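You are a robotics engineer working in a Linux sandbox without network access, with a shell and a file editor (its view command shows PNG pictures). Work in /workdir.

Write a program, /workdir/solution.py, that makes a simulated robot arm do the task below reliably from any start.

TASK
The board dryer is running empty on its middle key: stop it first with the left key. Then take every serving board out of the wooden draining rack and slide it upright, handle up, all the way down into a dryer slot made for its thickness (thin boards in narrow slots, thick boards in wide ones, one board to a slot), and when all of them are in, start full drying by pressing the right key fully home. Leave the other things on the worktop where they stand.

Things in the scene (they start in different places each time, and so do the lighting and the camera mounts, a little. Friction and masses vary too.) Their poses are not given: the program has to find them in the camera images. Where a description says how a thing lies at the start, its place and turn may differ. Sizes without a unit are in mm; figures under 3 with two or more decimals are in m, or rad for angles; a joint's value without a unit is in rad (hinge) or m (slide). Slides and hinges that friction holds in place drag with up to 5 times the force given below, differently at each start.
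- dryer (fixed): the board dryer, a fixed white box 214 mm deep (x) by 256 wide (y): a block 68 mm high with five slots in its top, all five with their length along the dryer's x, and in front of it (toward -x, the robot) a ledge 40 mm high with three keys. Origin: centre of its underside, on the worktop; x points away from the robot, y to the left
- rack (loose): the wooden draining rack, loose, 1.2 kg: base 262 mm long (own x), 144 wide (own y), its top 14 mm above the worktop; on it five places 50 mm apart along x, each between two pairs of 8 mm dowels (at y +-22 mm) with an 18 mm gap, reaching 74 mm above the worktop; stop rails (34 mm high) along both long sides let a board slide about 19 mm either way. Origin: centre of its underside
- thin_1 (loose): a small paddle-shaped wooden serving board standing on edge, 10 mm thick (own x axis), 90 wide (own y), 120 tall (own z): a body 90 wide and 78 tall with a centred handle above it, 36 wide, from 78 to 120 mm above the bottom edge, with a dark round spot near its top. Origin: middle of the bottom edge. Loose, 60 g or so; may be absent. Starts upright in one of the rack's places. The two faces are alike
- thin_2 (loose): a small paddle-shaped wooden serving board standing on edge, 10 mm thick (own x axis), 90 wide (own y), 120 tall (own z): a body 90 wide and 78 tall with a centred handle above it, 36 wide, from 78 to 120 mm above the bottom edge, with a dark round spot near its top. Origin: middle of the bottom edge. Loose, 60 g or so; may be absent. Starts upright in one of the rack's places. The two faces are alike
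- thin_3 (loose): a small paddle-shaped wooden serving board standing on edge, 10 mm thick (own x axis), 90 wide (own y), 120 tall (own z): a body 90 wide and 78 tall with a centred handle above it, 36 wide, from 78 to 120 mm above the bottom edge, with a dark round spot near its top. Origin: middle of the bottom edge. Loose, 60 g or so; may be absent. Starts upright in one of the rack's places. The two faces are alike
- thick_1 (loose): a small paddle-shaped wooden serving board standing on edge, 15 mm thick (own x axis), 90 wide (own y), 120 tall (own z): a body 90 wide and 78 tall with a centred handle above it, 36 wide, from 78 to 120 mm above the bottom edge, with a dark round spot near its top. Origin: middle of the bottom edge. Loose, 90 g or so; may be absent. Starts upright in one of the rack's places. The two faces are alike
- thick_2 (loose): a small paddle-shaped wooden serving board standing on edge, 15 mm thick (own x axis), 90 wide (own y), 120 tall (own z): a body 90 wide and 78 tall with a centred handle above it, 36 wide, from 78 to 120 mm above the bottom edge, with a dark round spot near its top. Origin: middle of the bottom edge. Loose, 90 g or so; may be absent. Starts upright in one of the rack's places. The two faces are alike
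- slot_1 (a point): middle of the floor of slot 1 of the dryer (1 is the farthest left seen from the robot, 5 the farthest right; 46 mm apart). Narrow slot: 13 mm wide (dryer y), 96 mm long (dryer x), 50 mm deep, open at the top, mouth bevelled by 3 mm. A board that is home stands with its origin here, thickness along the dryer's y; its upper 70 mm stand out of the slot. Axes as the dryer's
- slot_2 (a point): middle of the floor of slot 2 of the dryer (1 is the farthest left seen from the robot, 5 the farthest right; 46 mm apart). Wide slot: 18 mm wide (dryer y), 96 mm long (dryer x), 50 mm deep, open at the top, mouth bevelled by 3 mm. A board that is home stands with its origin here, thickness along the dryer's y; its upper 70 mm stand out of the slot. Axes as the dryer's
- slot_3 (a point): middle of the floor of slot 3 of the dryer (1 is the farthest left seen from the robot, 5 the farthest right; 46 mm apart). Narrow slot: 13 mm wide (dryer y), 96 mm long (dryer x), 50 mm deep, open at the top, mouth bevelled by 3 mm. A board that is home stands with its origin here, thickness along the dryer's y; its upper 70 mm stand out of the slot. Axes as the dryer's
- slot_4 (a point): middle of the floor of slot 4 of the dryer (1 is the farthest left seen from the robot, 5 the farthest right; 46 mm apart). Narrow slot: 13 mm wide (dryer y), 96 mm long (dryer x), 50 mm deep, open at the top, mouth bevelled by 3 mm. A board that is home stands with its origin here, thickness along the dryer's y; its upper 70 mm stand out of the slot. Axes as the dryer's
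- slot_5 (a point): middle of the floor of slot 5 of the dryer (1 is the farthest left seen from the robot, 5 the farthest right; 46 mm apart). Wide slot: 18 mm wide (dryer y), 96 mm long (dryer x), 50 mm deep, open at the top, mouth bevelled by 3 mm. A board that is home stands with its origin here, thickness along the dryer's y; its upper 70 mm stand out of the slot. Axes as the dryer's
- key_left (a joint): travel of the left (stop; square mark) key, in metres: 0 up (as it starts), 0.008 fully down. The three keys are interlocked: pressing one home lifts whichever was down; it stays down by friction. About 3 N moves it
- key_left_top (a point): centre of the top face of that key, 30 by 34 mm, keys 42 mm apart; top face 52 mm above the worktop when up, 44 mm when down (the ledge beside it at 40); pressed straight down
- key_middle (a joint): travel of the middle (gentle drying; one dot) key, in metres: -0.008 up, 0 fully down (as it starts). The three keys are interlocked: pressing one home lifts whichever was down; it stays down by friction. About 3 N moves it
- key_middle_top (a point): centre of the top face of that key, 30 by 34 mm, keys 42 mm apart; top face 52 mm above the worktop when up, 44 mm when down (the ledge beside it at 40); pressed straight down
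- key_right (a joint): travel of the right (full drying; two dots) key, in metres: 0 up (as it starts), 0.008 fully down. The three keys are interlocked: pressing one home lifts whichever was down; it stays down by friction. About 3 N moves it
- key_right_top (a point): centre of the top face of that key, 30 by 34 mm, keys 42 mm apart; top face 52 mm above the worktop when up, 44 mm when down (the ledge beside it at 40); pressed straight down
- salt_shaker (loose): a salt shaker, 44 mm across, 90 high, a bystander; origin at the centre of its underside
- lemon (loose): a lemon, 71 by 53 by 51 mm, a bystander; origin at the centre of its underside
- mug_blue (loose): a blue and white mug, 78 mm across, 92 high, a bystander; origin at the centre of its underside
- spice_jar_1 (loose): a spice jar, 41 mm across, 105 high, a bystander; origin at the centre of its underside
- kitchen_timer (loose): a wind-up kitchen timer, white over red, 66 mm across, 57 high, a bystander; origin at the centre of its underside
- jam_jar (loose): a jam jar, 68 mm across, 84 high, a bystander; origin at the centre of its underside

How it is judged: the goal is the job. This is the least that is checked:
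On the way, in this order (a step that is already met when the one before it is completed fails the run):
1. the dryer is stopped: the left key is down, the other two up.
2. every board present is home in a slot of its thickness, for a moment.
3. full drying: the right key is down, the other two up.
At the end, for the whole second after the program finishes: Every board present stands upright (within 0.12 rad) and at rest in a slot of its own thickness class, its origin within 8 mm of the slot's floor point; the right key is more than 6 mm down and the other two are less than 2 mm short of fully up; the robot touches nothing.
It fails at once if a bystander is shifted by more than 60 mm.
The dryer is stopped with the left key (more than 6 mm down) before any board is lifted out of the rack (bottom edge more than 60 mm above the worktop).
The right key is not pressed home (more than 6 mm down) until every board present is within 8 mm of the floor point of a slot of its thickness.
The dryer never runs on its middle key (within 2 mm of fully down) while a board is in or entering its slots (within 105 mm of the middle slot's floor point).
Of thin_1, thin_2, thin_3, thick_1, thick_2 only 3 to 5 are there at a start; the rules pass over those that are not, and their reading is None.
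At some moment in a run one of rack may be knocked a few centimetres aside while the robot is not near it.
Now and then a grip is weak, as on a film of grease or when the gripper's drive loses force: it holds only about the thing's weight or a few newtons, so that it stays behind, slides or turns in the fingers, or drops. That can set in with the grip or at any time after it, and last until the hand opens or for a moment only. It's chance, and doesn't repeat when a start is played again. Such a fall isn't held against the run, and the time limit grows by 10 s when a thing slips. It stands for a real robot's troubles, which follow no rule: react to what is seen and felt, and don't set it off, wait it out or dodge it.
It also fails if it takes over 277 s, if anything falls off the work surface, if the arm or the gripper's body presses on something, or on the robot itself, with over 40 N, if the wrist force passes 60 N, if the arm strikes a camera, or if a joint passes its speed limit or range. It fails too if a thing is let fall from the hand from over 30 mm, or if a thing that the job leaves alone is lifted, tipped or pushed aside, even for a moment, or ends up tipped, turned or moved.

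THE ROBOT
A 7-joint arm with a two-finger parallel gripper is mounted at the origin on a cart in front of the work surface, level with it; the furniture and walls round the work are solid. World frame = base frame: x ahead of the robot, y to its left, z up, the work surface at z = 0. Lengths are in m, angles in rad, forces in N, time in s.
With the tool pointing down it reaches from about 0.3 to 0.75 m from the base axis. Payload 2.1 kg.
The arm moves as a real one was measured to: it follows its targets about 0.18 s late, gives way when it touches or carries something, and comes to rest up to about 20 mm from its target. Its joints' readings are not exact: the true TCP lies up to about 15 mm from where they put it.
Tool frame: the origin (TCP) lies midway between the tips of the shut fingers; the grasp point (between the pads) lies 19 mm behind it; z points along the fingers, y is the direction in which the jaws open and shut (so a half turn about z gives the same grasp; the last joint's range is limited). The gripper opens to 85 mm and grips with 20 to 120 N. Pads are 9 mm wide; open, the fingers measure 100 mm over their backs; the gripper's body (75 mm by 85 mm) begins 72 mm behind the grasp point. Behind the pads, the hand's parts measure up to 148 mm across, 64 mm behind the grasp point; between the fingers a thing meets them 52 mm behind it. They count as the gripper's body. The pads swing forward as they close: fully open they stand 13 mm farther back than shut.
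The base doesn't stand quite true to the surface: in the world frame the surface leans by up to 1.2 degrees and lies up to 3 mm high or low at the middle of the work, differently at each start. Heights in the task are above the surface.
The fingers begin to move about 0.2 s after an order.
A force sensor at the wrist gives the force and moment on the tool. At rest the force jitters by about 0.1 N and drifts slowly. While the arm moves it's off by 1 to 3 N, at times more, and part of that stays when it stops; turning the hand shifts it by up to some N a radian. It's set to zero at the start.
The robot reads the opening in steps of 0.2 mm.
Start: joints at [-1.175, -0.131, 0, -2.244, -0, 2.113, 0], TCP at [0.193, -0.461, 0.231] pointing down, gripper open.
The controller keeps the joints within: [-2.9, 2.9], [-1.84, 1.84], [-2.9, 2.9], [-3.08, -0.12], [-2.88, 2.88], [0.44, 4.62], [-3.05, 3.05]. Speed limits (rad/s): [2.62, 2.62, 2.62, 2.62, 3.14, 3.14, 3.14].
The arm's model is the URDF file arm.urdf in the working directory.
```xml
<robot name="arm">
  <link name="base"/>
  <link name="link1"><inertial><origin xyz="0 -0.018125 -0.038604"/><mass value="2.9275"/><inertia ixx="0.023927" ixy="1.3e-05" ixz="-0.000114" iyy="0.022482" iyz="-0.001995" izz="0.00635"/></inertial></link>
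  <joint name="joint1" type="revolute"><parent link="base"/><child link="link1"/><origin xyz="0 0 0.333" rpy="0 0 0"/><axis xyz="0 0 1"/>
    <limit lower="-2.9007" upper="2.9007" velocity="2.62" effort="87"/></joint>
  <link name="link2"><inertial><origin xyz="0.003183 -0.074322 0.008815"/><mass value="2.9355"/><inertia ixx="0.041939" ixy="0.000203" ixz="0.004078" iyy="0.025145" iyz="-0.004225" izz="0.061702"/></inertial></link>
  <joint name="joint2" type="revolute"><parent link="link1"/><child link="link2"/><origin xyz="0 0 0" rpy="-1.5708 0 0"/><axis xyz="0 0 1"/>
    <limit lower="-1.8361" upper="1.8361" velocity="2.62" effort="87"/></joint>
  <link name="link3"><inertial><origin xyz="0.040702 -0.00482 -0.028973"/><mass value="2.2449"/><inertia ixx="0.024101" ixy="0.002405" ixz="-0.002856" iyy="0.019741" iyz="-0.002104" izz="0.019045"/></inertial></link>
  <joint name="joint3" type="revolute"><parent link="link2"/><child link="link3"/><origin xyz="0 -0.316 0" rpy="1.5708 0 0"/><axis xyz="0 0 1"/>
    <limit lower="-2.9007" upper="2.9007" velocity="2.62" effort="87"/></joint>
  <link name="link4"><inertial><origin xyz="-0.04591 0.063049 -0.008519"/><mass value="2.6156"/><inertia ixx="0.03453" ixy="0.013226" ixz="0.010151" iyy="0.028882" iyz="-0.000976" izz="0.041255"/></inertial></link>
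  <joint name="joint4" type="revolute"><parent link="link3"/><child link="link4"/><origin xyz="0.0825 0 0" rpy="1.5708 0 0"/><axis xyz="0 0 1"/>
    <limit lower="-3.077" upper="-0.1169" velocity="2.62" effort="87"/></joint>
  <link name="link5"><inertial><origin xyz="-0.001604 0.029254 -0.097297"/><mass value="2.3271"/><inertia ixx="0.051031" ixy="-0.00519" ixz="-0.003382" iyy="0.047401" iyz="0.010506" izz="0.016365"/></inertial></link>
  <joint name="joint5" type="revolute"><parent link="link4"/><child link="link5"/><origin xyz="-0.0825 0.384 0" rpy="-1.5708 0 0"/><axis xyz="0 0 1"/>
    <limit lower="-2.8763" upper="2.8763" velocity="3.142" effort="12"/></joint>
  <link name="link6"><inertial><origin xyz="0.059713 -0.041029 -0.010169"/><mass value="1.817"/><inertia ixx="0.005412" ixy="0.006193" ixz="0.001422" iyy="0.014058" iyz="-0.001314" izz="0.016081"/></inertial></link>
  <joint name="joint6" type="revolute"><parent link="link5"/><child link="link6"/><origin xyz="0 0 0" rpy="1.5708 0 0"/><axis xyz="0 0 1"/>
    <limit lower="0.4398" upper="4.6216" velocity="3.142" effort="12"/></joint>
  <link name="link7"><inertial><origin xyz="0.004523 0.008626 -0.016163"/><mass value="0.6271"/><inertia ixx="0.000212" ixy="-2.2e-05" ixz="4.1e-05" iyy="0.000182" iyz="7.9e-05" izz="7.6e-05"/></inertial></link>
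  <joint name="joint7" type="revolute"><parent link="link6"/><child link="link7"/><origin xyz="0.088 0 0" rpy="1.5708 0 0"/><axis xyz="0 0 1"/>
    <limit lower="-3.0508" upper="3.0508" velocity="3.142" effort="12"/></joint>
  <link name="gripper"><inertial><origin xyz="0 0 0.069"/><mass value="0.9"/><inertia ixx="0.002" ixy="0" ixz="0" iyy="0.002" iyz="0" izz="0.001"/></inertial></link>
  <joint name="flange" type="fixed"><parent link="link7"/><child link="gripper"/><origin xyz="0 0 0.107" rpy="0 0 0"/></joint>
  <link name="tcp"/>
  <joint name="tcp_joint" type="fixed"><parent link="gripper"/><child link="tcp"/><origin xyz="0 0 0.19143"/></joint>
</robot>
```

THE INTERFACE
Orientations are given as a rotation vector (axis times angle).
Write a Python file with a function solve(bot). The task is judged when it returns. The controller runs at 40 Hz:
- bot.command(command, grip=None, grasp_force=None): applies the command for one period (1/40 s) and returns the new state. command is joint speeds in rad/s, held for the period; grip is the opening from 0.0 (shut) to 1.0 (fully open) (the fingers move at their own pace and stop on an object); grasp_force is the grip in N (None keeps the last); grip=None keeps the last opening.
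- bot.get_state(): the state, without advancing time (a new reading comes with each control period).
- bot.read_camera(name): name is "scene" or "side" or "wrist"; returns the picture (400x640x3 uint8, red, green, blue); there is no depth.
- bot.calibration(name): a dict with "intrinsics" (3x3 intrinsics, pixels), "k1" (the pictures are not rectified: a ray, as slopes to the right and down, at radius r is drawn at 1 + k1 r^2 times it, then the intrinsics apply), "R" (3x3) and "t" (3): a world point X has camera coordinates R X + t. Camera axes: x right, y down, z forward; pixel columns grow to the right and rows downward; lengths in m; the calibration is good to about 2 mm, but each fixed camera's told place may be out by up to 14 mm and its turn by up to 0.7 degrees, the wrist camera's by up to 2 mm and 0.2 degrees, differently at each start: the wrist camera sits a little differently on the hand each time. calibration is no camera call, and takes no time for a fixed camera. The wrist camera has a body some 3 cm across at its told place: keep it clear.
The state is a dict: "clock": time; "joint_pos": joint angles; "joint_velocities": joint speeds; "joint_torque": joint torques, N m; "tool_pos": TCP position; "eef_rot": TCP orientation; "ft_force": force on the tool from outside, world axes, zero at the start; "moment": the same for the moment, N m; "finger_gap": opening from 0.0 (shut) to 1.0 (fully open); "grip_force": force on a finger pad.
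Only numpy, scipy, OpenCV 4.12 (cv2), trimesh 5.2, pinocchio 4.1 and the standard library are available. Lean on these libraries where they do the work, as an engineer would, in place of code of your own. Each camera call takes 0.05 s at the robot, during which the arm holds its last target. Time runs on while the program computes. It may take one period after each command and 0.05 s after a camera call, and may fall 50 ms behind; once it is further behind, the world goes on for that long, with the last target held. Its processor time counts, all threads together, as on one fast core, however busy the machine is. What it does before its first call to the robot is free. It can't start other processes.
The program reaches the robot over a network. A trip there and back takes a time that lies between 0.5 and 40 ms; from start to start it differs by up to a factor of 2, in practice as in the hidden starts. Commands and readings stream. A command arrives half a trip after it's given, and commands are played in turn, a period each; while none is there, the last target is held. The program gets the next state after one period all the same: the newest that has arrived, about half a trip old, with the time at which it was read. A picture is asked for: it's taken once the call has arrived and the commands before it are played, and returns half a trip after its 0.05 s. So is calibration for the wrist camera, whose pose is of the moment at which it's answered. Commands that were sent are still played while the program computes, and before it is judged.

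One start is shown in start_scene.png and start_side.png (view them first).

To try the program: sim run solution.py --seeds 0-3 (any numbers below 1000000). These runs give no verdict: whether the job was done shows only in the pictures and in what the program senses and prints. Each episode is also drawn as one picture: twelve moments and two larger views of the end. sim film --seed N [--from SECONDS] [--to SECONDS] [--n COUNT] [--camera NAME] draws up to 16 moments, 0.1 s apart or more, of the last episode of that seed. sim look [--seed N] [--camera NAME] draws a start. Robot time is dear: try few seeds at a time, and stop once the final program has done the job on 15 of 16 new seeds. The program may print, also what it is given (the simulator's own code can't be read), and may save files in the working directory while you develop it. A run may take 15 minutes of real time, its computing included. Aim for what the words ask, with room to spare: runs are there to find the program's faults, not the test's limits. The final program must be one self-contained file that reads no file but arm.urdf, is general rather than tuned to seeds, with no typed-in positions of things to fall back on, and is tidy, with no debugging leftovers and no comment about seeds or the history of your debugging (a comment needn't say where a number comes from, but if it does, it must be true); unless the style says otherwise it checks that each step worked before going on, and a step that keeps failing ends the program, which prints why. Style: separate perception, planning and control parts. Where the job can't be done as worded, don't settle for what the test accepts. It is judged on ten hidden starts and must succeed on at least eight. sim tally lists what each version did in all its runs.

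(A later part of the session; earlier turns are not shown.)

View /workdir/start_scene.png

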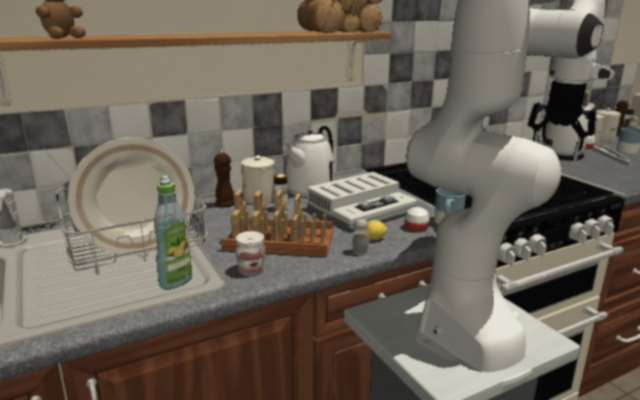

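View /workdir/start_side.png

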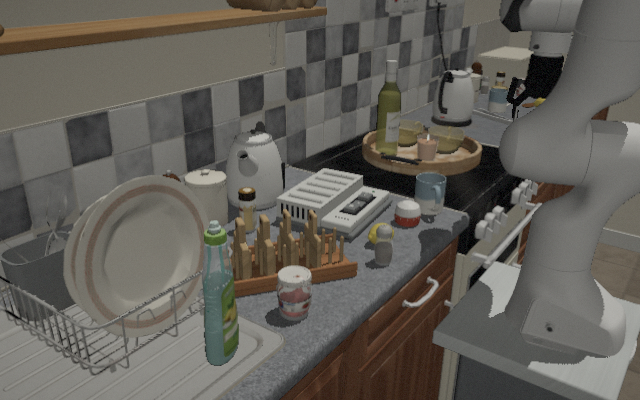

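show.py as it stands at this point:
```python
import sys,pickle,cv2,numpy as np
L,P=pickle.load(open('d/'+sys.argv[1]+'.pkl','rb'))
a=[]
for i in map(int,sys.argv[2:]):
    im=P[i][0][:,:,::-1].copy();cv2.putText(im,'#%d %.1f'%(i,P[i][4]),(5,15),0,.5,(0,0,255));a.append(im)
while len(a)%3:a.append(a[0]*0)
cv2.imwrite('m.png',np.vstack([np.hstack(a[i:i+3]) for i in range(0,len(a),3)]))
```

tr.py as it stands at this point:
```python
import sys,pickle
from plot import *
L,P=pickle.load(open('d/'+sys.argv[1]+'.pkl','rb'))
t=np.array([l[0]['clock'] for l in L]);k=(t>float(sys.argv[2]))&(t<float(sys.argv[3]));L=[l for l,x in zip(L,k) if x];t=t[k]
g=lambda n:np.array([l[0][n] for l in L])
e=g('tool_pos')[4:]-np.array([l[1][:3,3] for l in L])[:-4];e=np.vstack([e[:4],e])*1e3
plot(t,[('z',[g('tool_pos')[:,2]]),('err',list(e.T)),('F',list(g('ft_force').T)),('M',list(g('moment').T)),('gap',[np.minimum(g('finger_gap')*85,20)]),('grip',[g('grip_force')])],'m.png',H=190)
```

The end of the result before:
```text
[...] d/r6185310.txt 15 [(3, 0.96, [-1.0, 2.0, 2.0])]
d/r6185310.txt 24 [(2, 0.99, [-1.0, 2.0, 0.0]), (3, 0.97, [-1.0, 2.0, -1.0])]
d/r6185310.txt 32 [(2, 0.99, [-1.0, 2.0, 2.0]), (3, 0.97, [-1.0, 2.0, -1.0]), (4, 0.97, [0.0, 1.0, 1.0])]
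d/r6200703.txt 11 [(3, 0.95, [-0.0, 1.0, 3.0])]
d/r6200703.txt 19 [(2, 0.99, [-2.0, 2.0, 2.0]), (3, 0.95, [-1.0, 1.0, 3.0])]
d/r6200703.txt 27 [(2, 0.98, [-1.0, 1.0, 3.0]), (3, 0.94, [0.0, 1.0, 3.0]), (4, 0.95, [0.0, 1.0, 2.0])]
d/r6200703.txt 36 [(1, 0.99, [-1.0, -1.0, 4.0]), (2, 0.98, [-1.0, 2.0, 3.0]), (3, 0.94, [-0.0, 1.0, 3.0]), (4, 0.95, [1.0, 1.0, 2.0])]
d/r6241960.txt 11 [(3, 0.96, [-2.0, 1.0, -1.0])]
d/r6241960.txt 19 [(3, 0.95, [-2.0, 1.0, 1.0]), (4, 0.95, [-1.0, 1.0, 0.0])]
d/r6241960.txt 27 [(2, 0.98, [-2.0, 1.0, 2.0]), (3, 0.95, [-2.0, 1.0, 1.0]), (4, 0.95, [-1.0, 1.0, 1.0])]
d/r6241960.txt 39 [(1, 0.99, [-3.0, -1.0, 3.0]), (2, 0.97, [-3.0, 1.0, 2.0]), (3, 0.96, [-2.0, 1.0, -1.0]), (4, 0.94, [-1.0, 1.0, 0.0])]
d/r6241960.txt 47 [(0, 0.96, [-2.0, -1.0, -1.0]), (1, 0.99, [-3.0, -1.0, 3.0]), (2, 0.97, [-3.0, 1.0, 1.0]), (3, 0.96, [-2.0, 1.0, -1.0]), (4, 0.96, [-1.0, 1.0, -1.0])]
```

```bash
cd /workdir; sim run run.py --seeds 13-20 | grep -v drawn
```

```text
seed 13: ran (105.24 s, 1.74 s of it while the program computed)
  peaks (forces smoothed over 0.04 s; joint_speed as a share of its limit): {'wrist_N': 21.5, 'joint_speed': 0.41}
  printed:
    d/r6790961
    58.9 #21 !! thickness 0.01 0.00837857142857143
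    103.8 #39 Done: 4 boards are in the dryer and full drying is on.
seed 14: ran (121.78 s, 2.58 s of it while the program computed)
  peaks (forces smoothed over 0.04 s; joint_speed as a share of its limit): {'wrist_N': 21.18, 'joint_speed': 0.37}
  printed:
    d/r6819659
    26.1 #7 !! slip [-5.56  0.44 -1.78 -0.    3.19 -0.  ]
    28.2 #8 !! slip [ 7.89 -0.03  0.91  0.   -4.52  0.  ]
    60.4 #22 !! thickness 0.01 0.008196428571428572
    81.1 #33 !! slip [ 5.3  -0.09 -1.71  0.   -3.04  0.  ]
    94.6 #38 !! thickness 0.01 0.00837857142857143
    120.3 #47 Done: 5 boards are in the dryer and full drying is on.
seed 15: ran (68.53 s, 1.03 s of it while the program computed)
  peaks (forces smoothed over 0.04 s; joint_speed as a share of its limit): {'wrist_N': 21.22, 'joint_speed': 0.6}
  printed:
    d/r6729805
    67.2 #23 Done: 2 boards are in the dryer and full drying is on.
seed 16: ran (104.99 s, 1.89 s of it while the program computed)
  peaks (forces smoothed over 0.04 s; joint_speed as a share of its limit): {'wrist_N': 21.45, 'joint_speed': 0.43}
  printed:
    d/r6785927
    103.5 #38 Done: 4 boards are in the dryer and full drying is on.
seed 17: ran (125.57 s, 2.67 s of it while the program computed)
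  peaks (forces smoothed over 0.04 s; joint_speed as a share of its limit): {'wrist_N': 21.44, 'joint_speed': 0.37}
  printed:
    d/r6977222
    67.0 #27 !! jam
    124.1 #49 Done: 5 boards are in the dryer and full drying is on.
seed 18: ran (107.24 s, 2.15 s of it while the program computed)
  peaks (forces smoothed over 0.04 s; joint_speed as a share of its limit): {'wrist_N': 21.74, 'joint_speed': 0.68}
  printed:
    d/r7019454
    105.8 #39 Done: 4 boards are in the dryer and full drying is on.
seed 19: ran (103.65 s, 2.13 s of it while the program computed)
  peaks (forces smoothed over 0.04 s; joint_speed as a share of its limit): {'wrist_N': 21.57, 'joint_speed': 0.37}
  printed:
    d/r7005480
    102.2 #39 Done: 4 boards are in the dryer and full drying is on.
seed 20: ran (87.93 s, 1.36 s of it while the program computed)
  peaks (forces smoothed over 0.04 s; joint_speed as a share of its limit): {'wrist_N': 21.45, 'joint_speed': 0.68}
  printed:
    d/r6985311
    46.8 #17 in hand 0.99 [ 0.  0.  0.  0.  0. -0.] 28 !! weak
    50.1 #18 in hand 1.0 [ 0.  0.  0.  0.  0. -0.] 28 !! weak
    86.5 #30 Done: 3 boards are in the dryer and full drying is on.
8 run
```

```bash
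cd /workdir; grep -E "rack|slot" d/r6729805.txt; grep -E "#(5|6|7|8|9|3[0-3]) " d/r6819659.txt;  grep -E "#(2[2-9]) " d/r6977222.txt; python show.py r6729805 4 12 20; cp m.png a.png; python show.py r6819659 6 7 33; cp m.png b.png; python show.py r6977222 23 26 27; python -c "
import cv2,numpy as np
cv2.imwrite('m.png',np.vstack([cv2.imread(f) for f in ('a.png','b.png','m.png')]))"
```

View /workdir/m.png

```text
4.8 #1 rack share 0.97
18.9 #4 rack share 0.84
18.9 #4   rack 3 0.015 1.0 [-12.11   1.03   0.23   0.26   0.    -0.28]
18.9 #4   rack 4 0.01 0.99 [-13.07   1.52  -0.33   0.47  -0.     0.17]
33.7 #11   slot 3 0.96 [ 1.67  0.51  0.45  0.38  0.12 -0.16]
36.4 #12 rack share 0.97
37.7 #13 rack share 0.93
37.7 #13   rack 3 0.015 0.99 [-11.52   0.55   0.82   0.3    0.    -0.27]
53.0 #20   slot 3 0.97 [ 1.46  0.73  0.18  0.58  0.31 -0.11]
53.0 #20   slot 4 0.97 [ 1.25  0.97  1.77  0.42 -0.01 -0.17]
55.7 #21 rack share 0.93
21.4 #5 near 0.98 [-14.23  -3.48 100.79   2.81  -0.05   1.91]
24.6 #6 gripped 1.0 [-2.5   0.69  1.79  0.    0.    0.  ]
26.1 #7 change [-5.56  0.44 -1.78 -0.    3.19 -0.  ]
26.1 #7 !! slip [-5.56  0.44 -1.78 -0.    3.19 -0.  ]
26.1 #7 in hand 0.97 [-5.56  0.44 -1.78 -0.    3.19 -0.  ] 59 
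28.2 #8 change [ 7.89 -0.03  0.91  0.   -4.52  0.  ]
28.2 #8 !! slip [ 7.89 -0.03  0.91  0.   -4.52  0.  ]
28.2 #8 in hand 0.96 [ 2.37  0.41 -1.32  0.   -1.34 -0.  ] 59 
29.4 #9 change [-0.08  0.01  0.17 -0.    0.05 -0.  ]
29.4 #9 in hand 0.98 [ 2.37  0.41 -1.32  0.   -1.34 -0.  ] 59 
29.4 #9 dryer share 0.79
74.9 #30 near 0.96 [  8.17   5.41 102.33  -6.25  -0.18  -2.15]
77.8 #31 gripped 1.0 [-4.92  0.57  4.2   0.    0.   -0.  ]
79.3 #32 change [ 2.57 -0.21 -0.17 -0.   -1.48 -0.  ]
79.3 #32 in hand 0.96 [0. 0. 0. 0. 0. 0.] 59 
81.1 #33 change [ 5.3  -0.09 -1.71  0.   -3.04  0.  ]
81.1 #33 !! slip [ 5.3  -0.09 -1.71  0.   -3.04  0.  ]
81.1 #33 in hand 0.94 [ 5.3  -0.09 -1.71  0.   -3.04  0.  ] 58 
56.6 #22 near 0.99 [  1.06  -3.41 101.17   1.38  -0.     0.25]
59.6 #23 gripped 0.99 [-1.75  0.4   0.64  0.    0.    0.  ]
61.1 #24 change [ 0.69  0.02  0.11  0.   -0.39 -0.  ]
61.1 #24 in hand 0.99 [ 0.  0.  0. -0.  0.  0.] 58 
63.6 #25 change [ 2.14 -0.08  0.11 -0.   -1.23  0.  ]
63.6 #25 in hand 0.98 [ 0.  0.  0. -0.  0.  0.] 58 
65.0 #26 change [ 1.93 -0.08  0.57 -0.   -1.11  0.  ]
65.0 #26 in hand 0.98 [ 0.  0.  0. -0.  0.  0.] 58 
65.0 #26 dryer share 0.89
67.0 #27 change [ 2.   -0.05  0.35  0.   -1.15 -0.  ]
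67.0 #27 in hand 0.99 [ 0.  0.  0. -0.  0.  0.] 59 
67.0 #27 insert 4 True [ 2.13 -1.39 52.63 -0.15 -0.23  0.01]
67.0 #27 !! jam
68.2 #28 change [ 2.   -0.02  0.35 -0.   -1.14  0.  ]
68.2 #28 in hand 0.99 [ 0.  0.  0. -0.  0.  0.] 58 
68.2 #28 dryer share 0.9
71.0 #29 change [ 1.68 -0.03  0.2   0.   -0.96 -0.  ]
71.0 #29 in hand 0.99 [ 0.  0.  0. -0.  0.  0.] 59 
71.0 #29 insert 4 True [ 0.14 -0.25  3.57  0.02 -0.05  0.17]
```

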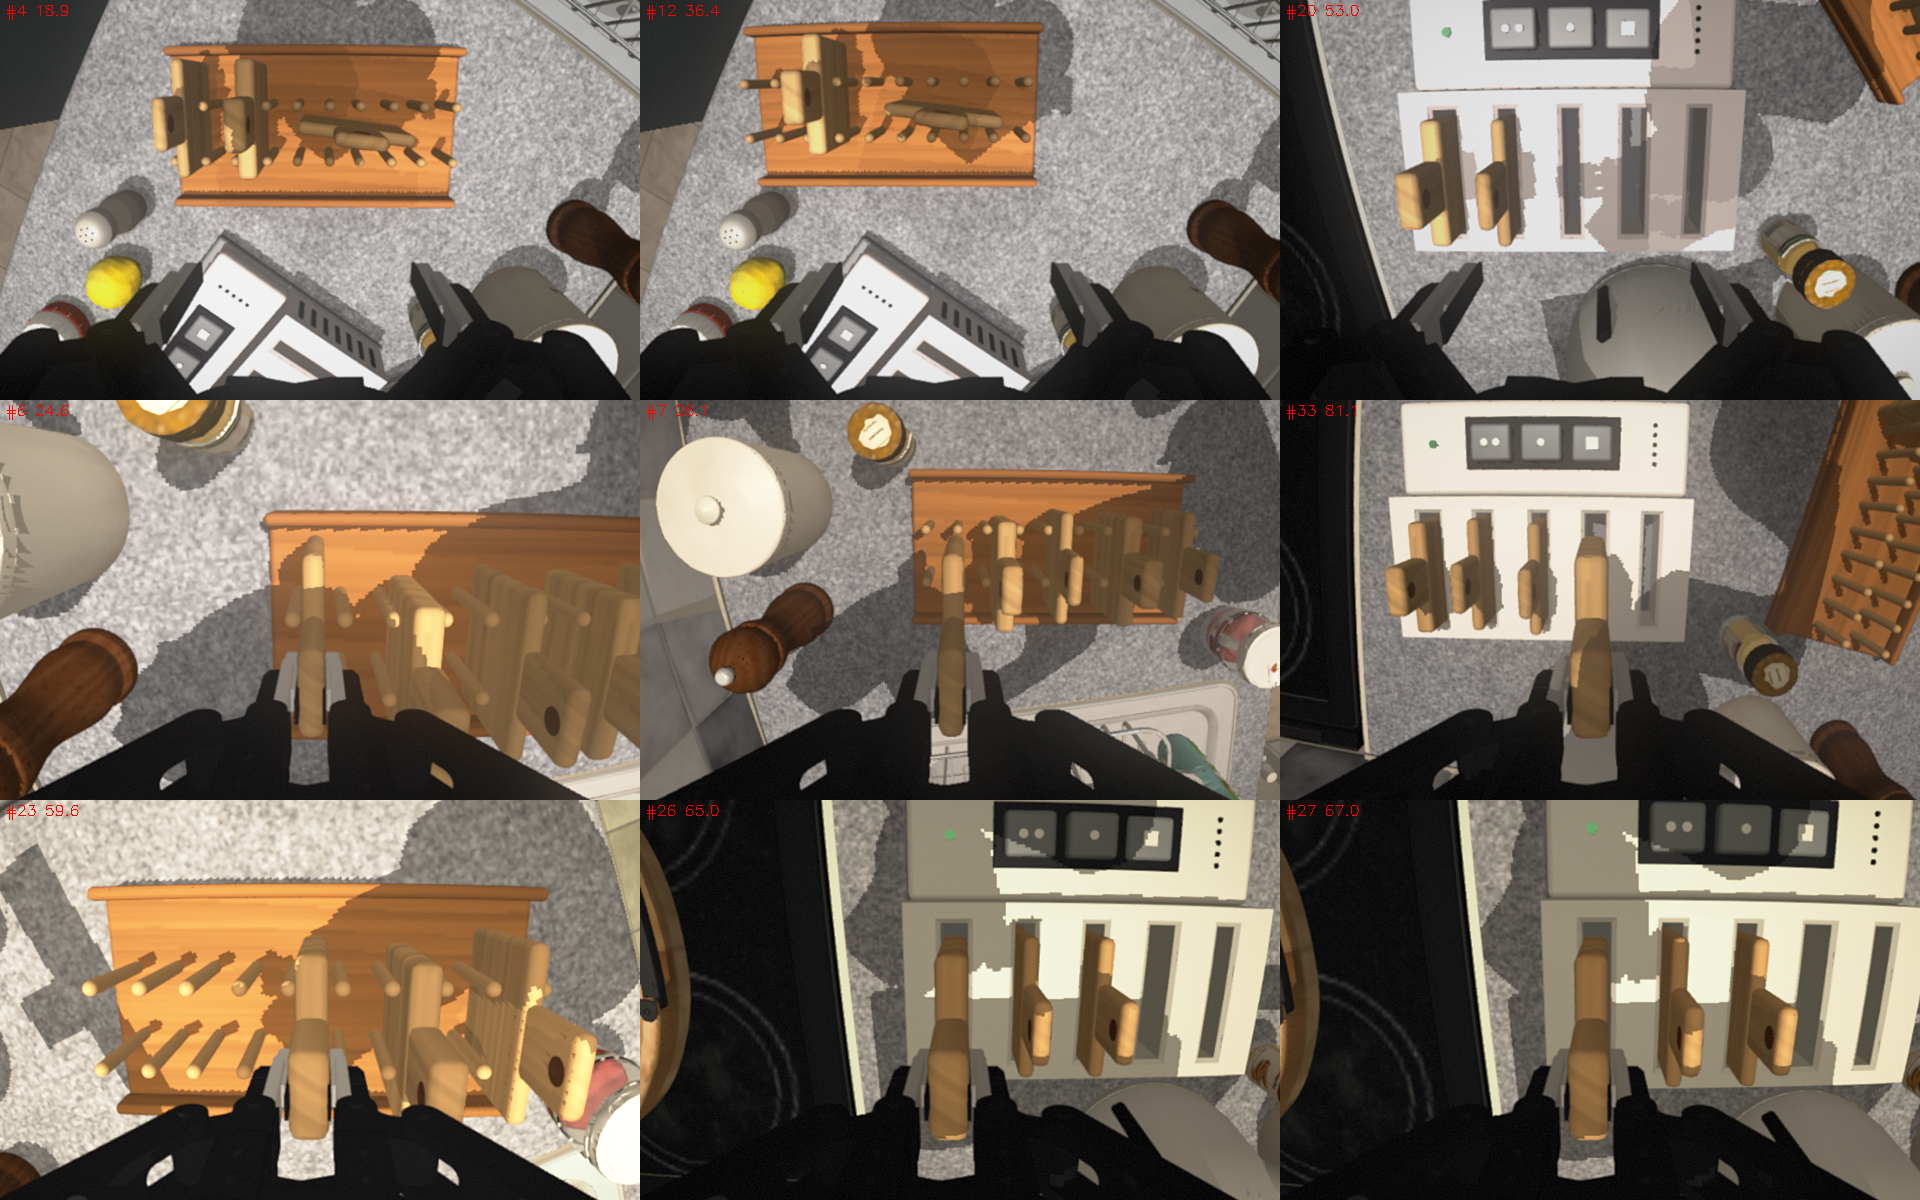

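```bash
cd /workdir; rm -f lk.txt; for s in 0 15 $(seq 21 78); do echo $s $(sim look --seed $s --camera scene | cut -d' ' -f2) >> lk.txt; done; python - <<'E'
import cv2,numpy as np
a=[]
for l in open('lk.txt'):
    s,f=l.split();im=cv2.resize(cv2.imread(f)[160:280,190:370],None,fx=2,fy=2,interpolation=cv2.INTER_CUBIC);im=cv2.convertScaleAbs(im,alpha=1.3);cv2.putText(im,s,(3,15),0,.6,(0,0,255),2);a.append(im)
for k in range(2): cv2.imwrite(f'm{k}.png',np.vstack([np.hstack(a[i:i+5]) for i in range(30*k,30*k+30,5)]))
E
```

View /workdir/m0.png

View /workdir/m1.png

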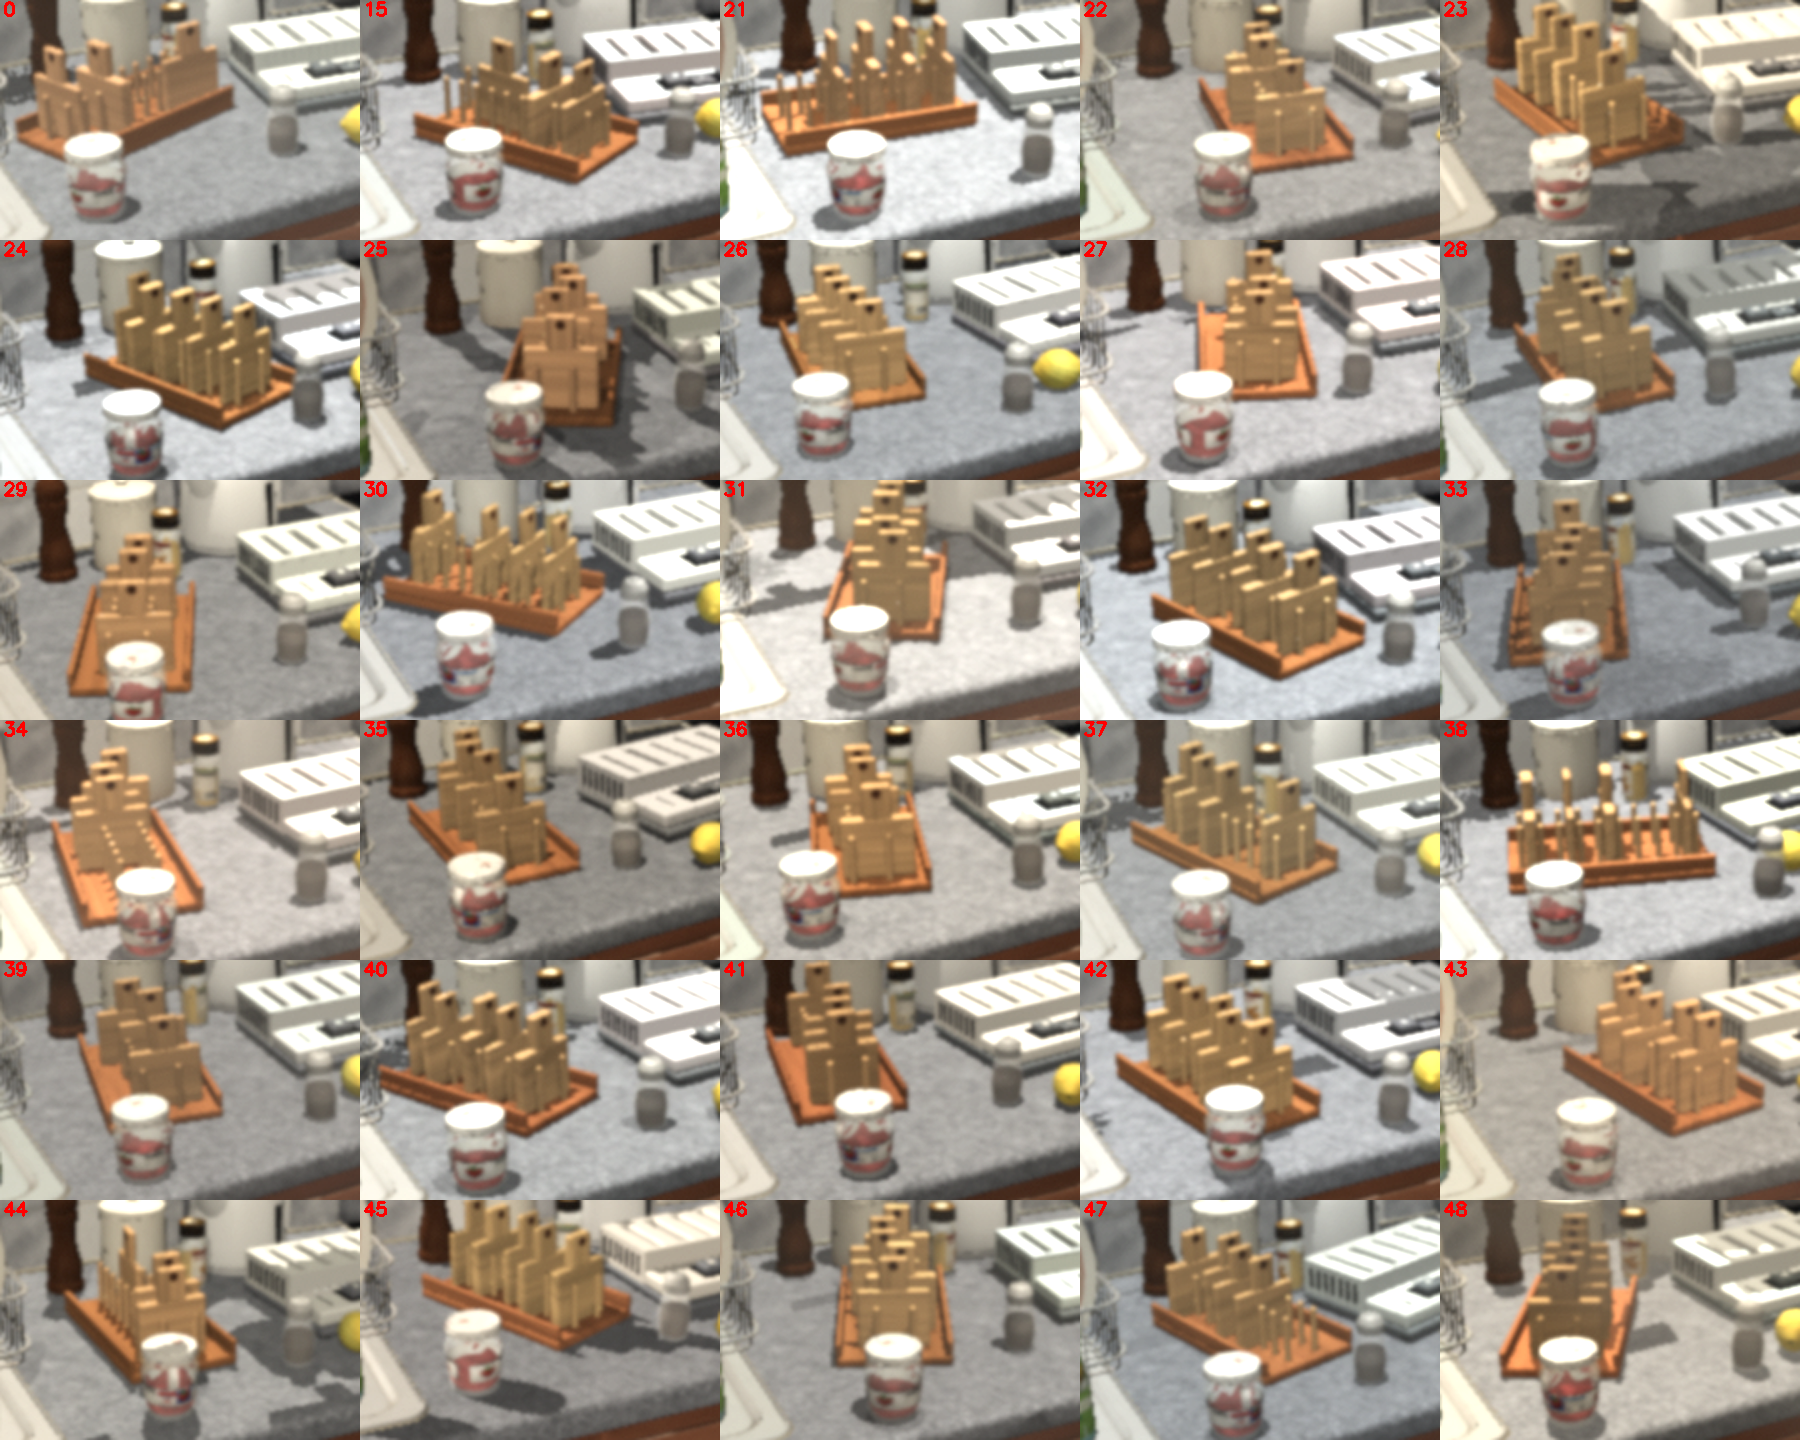

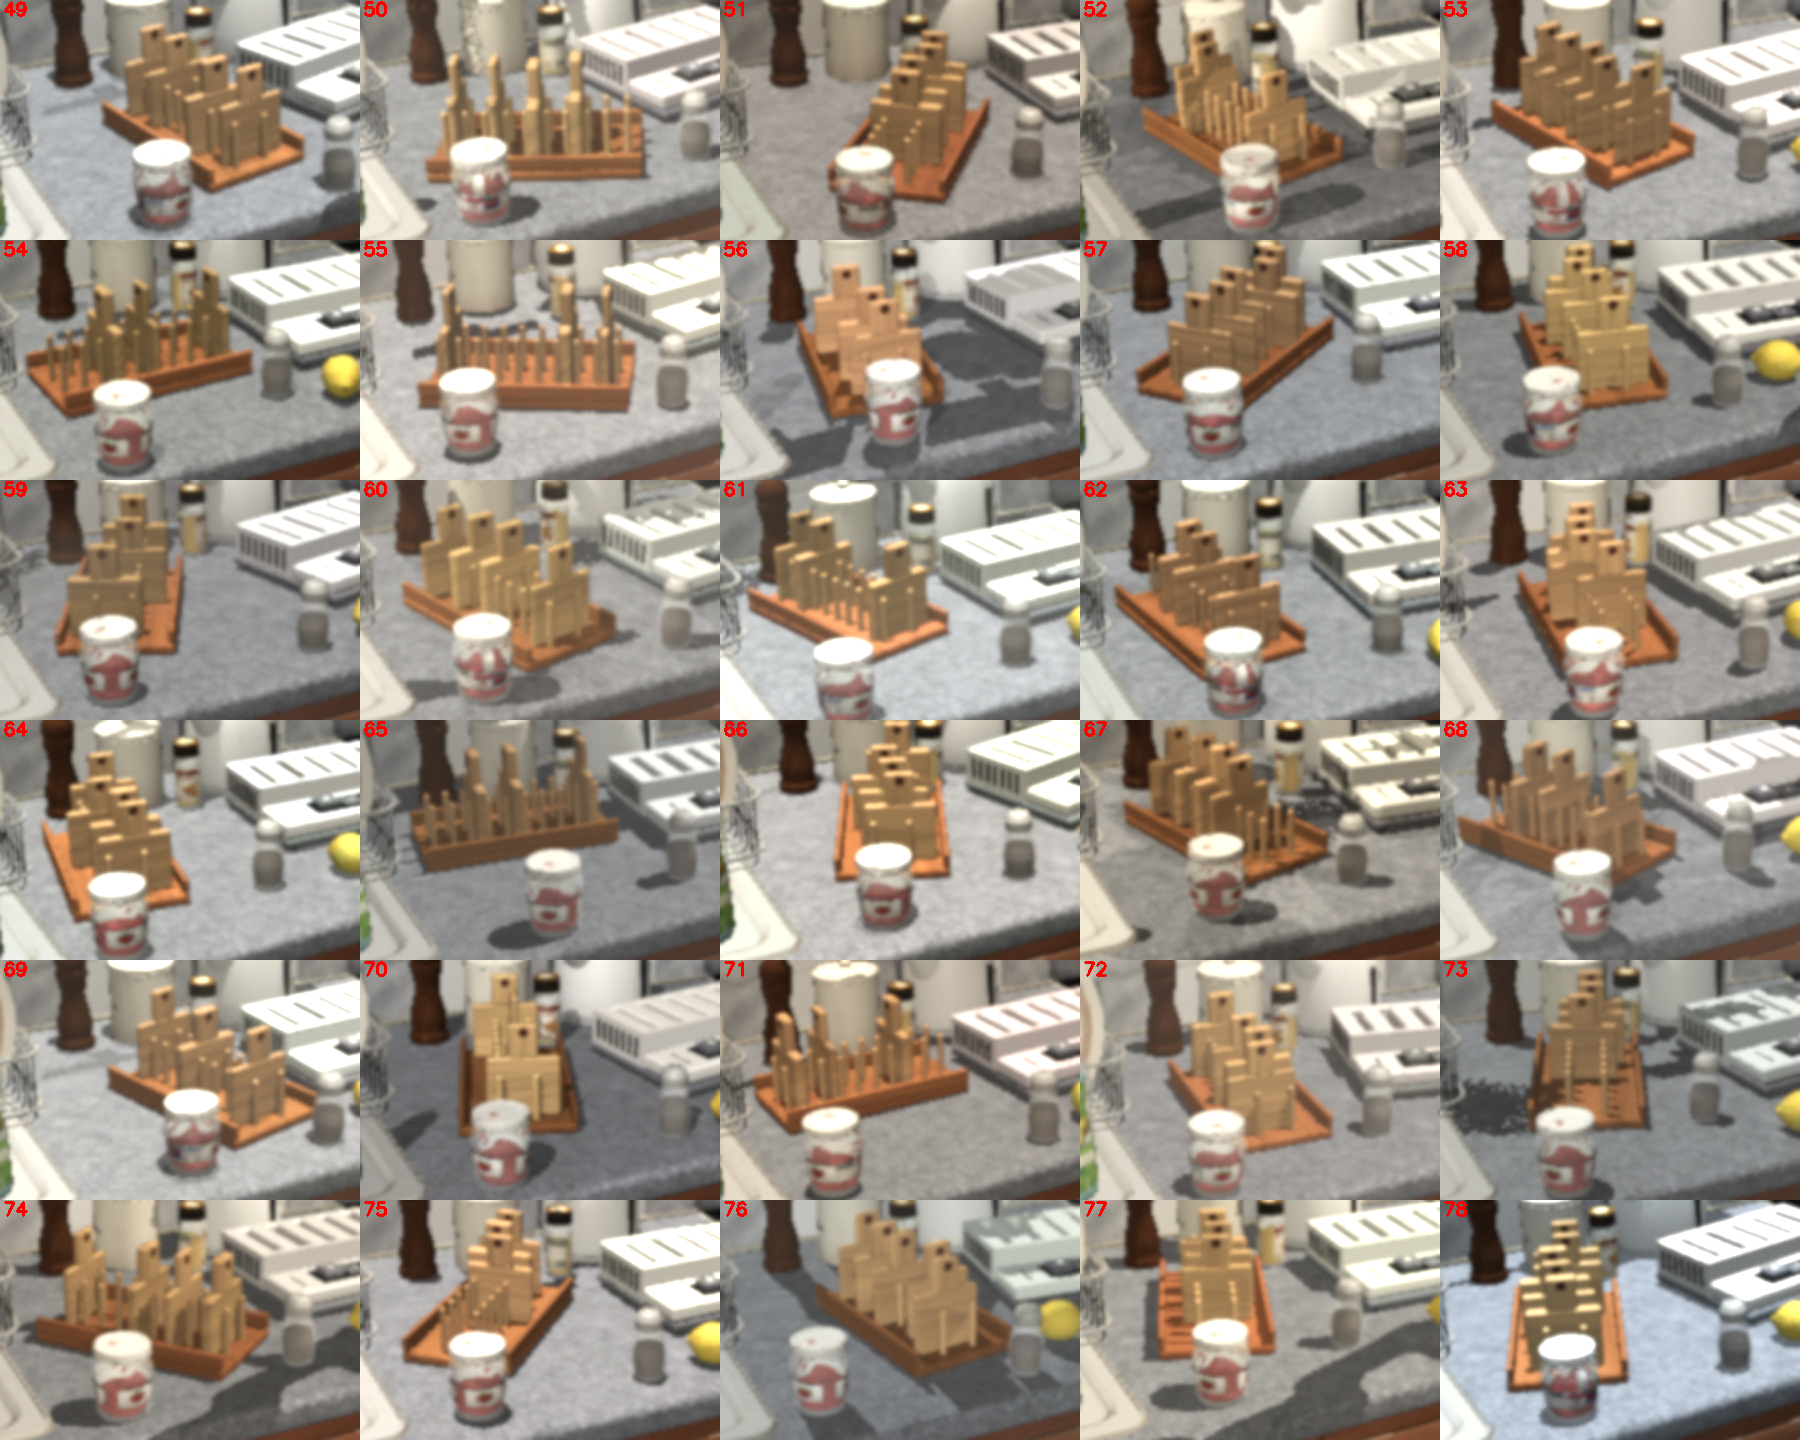

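```bash
cd /workdir; python tr.py r6977222 63 72; grep -h "^.*insert" d/r6[789]*.txt d/r7*.txt | cut -d' ' -f4- | head -40;  grep -h "gripped" d/r6[789]*.txt d/r7*.txt | cut -d' ' -f4-9 | paste - - -
```

View /workdir/m.png

```text
3 True [ 1.05 -0.4   2.37 -0.04 -0.16  0.04]
4 True [ 0.98 -0.57  3.1  -0.06 -0.15 -0.  ]
3 True [ 1.14  0.24  1.48  0.01 -0.15  0.26]
2 True [ 1.07  0.03  0.78 -0.05 -0.14  0.15]
4 True [ 0.87 -0.11  3.87 -0.05 -0.12  0.02]
0 True [ 1.01 -0.2   2.32 -0.01 -0.15  0.04]
3 True [ 0.11 -0.4   3.95 -0.04 -0.02 -0.03]
4 True [ 0.95 -0.26  4.08 -0.06 -0.14  0.  ]
2 True [ 1.02 -0.45  0.68 -0.05 -0.15 -0.04]
0 True [ 1.29 -0.04  1.45 -0.05 -0.19 -0.04]
3 True [-1.01 -0.86  4.01 -0.07 -0.08  0.  ]
4 True [ 1.06 -0.26  3.61 -0.08 -0.13 -0.02]
2 True [ 0.47 -0.19  2.28 -0.05 -0.06 -0.04]
1 True [-2.61 -0.12  7.75 -0.03 -0.03 -0.02]
0 True [ 0.89 -0.46  2.04 -0.08 -0.12 -0.05]
3 True [ 0.99  0.11  2.48  0.05 -0.15 -0.2 ]
2 True [ 0.16 -0.46  3.14 -0.04 -0.02 -0.05]
4 True [ 2.13 -1.39 52.63 -0.15 -0.23  0.01]
4 True [ 0.14 -0.25  3.57  0.02 -0.05  0.17]
1 True [ 0.53 -0.24  2.1  -0.03 -0.08 -0.01]
0 True [ 0.91 -0.18  2.22 -0.05 -0.13 -0.02]
4 True [-0.47 -0.22  6.5   0.01  0.04  0.1 ]
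3 False [ 1.48 -0.17 -0.95 -0.09 -0.27  0.11]
1 True [ 0.58  0.07  4.02 -0.02 -0.08  0.17]
3 True [ 0.97 -0.47  2.35 -0.05 -0.15  0.02]
4 True [ 0.88 -0.48  2.72 -0.09 -0.13  0.07]
2 True [ 0.96 -0.61  1.38 -0.09 -0.15 -0.04]
0 True [ 0.91 -0.47  2.43 -0.06 -0.14  0.02]
3 True [ 1.07 -0.56  2.5  -0.06 -0.16  0.  ]
4 True [ 0.55 -0.57  4.49 -0.05 -0.09  0.  ]
2 True [ 0.94  0.02  2.39 -0.03 -0.13 -0.  ]
0 True [ 1.1   0.31  2.68 -0.01 -0.16  0.01]
1.0 [-1.84 -1.59  1.09 	1.0 [-1.57 -1.34  1.05 	0.99 [-0.95 -0.17 -0.3  -0.
1.0 [-0.37 -0.12  0.53 	1.0 [-1.2  -0.05  1.13	1.0 [-0.75 -0.13  0.76 
1.0 [-2.12  1.38  0.95	0.99 [-1.03  1.53 -0.07 	1.0 [-1.85  1.14  1.49
0.99 [-0.22  2.04  0.85	1.0 [-2.5   0.69 	1.0 [-1.51  0.65  0.28
1.0 [-0.84  0.71  0.56	1.0 [-4.92  0.57  4.2	1.0 [-1.47  0.72  0.88
1.0 [-1.34  0.47  0.89	0.99 [-1.12  0.26  0.68	0.99 [-1.75  0.4  
0.99 [-1.17  0.41  0.72	0.99 [-2.05  0.48  0.43	0.98 [-1.14  0.2  
1.0 [-1.54  0.26  1.29	1.0 [-0.57  0.2  	0.99 [-0.96 -0.71  0.72 -0.
1.0 [-1.46 -0.7   1.16	1.0 [-0.91 -0.71  1. 	1.0 [-1.16 -0.71  1.33 -0.
1.0 [-0.12  0.47  1.5	1.0 [-1.57  0.4  	1.0 [-1.26  0.26  1.14
1.0 [-0.22  0.93  0.74
```

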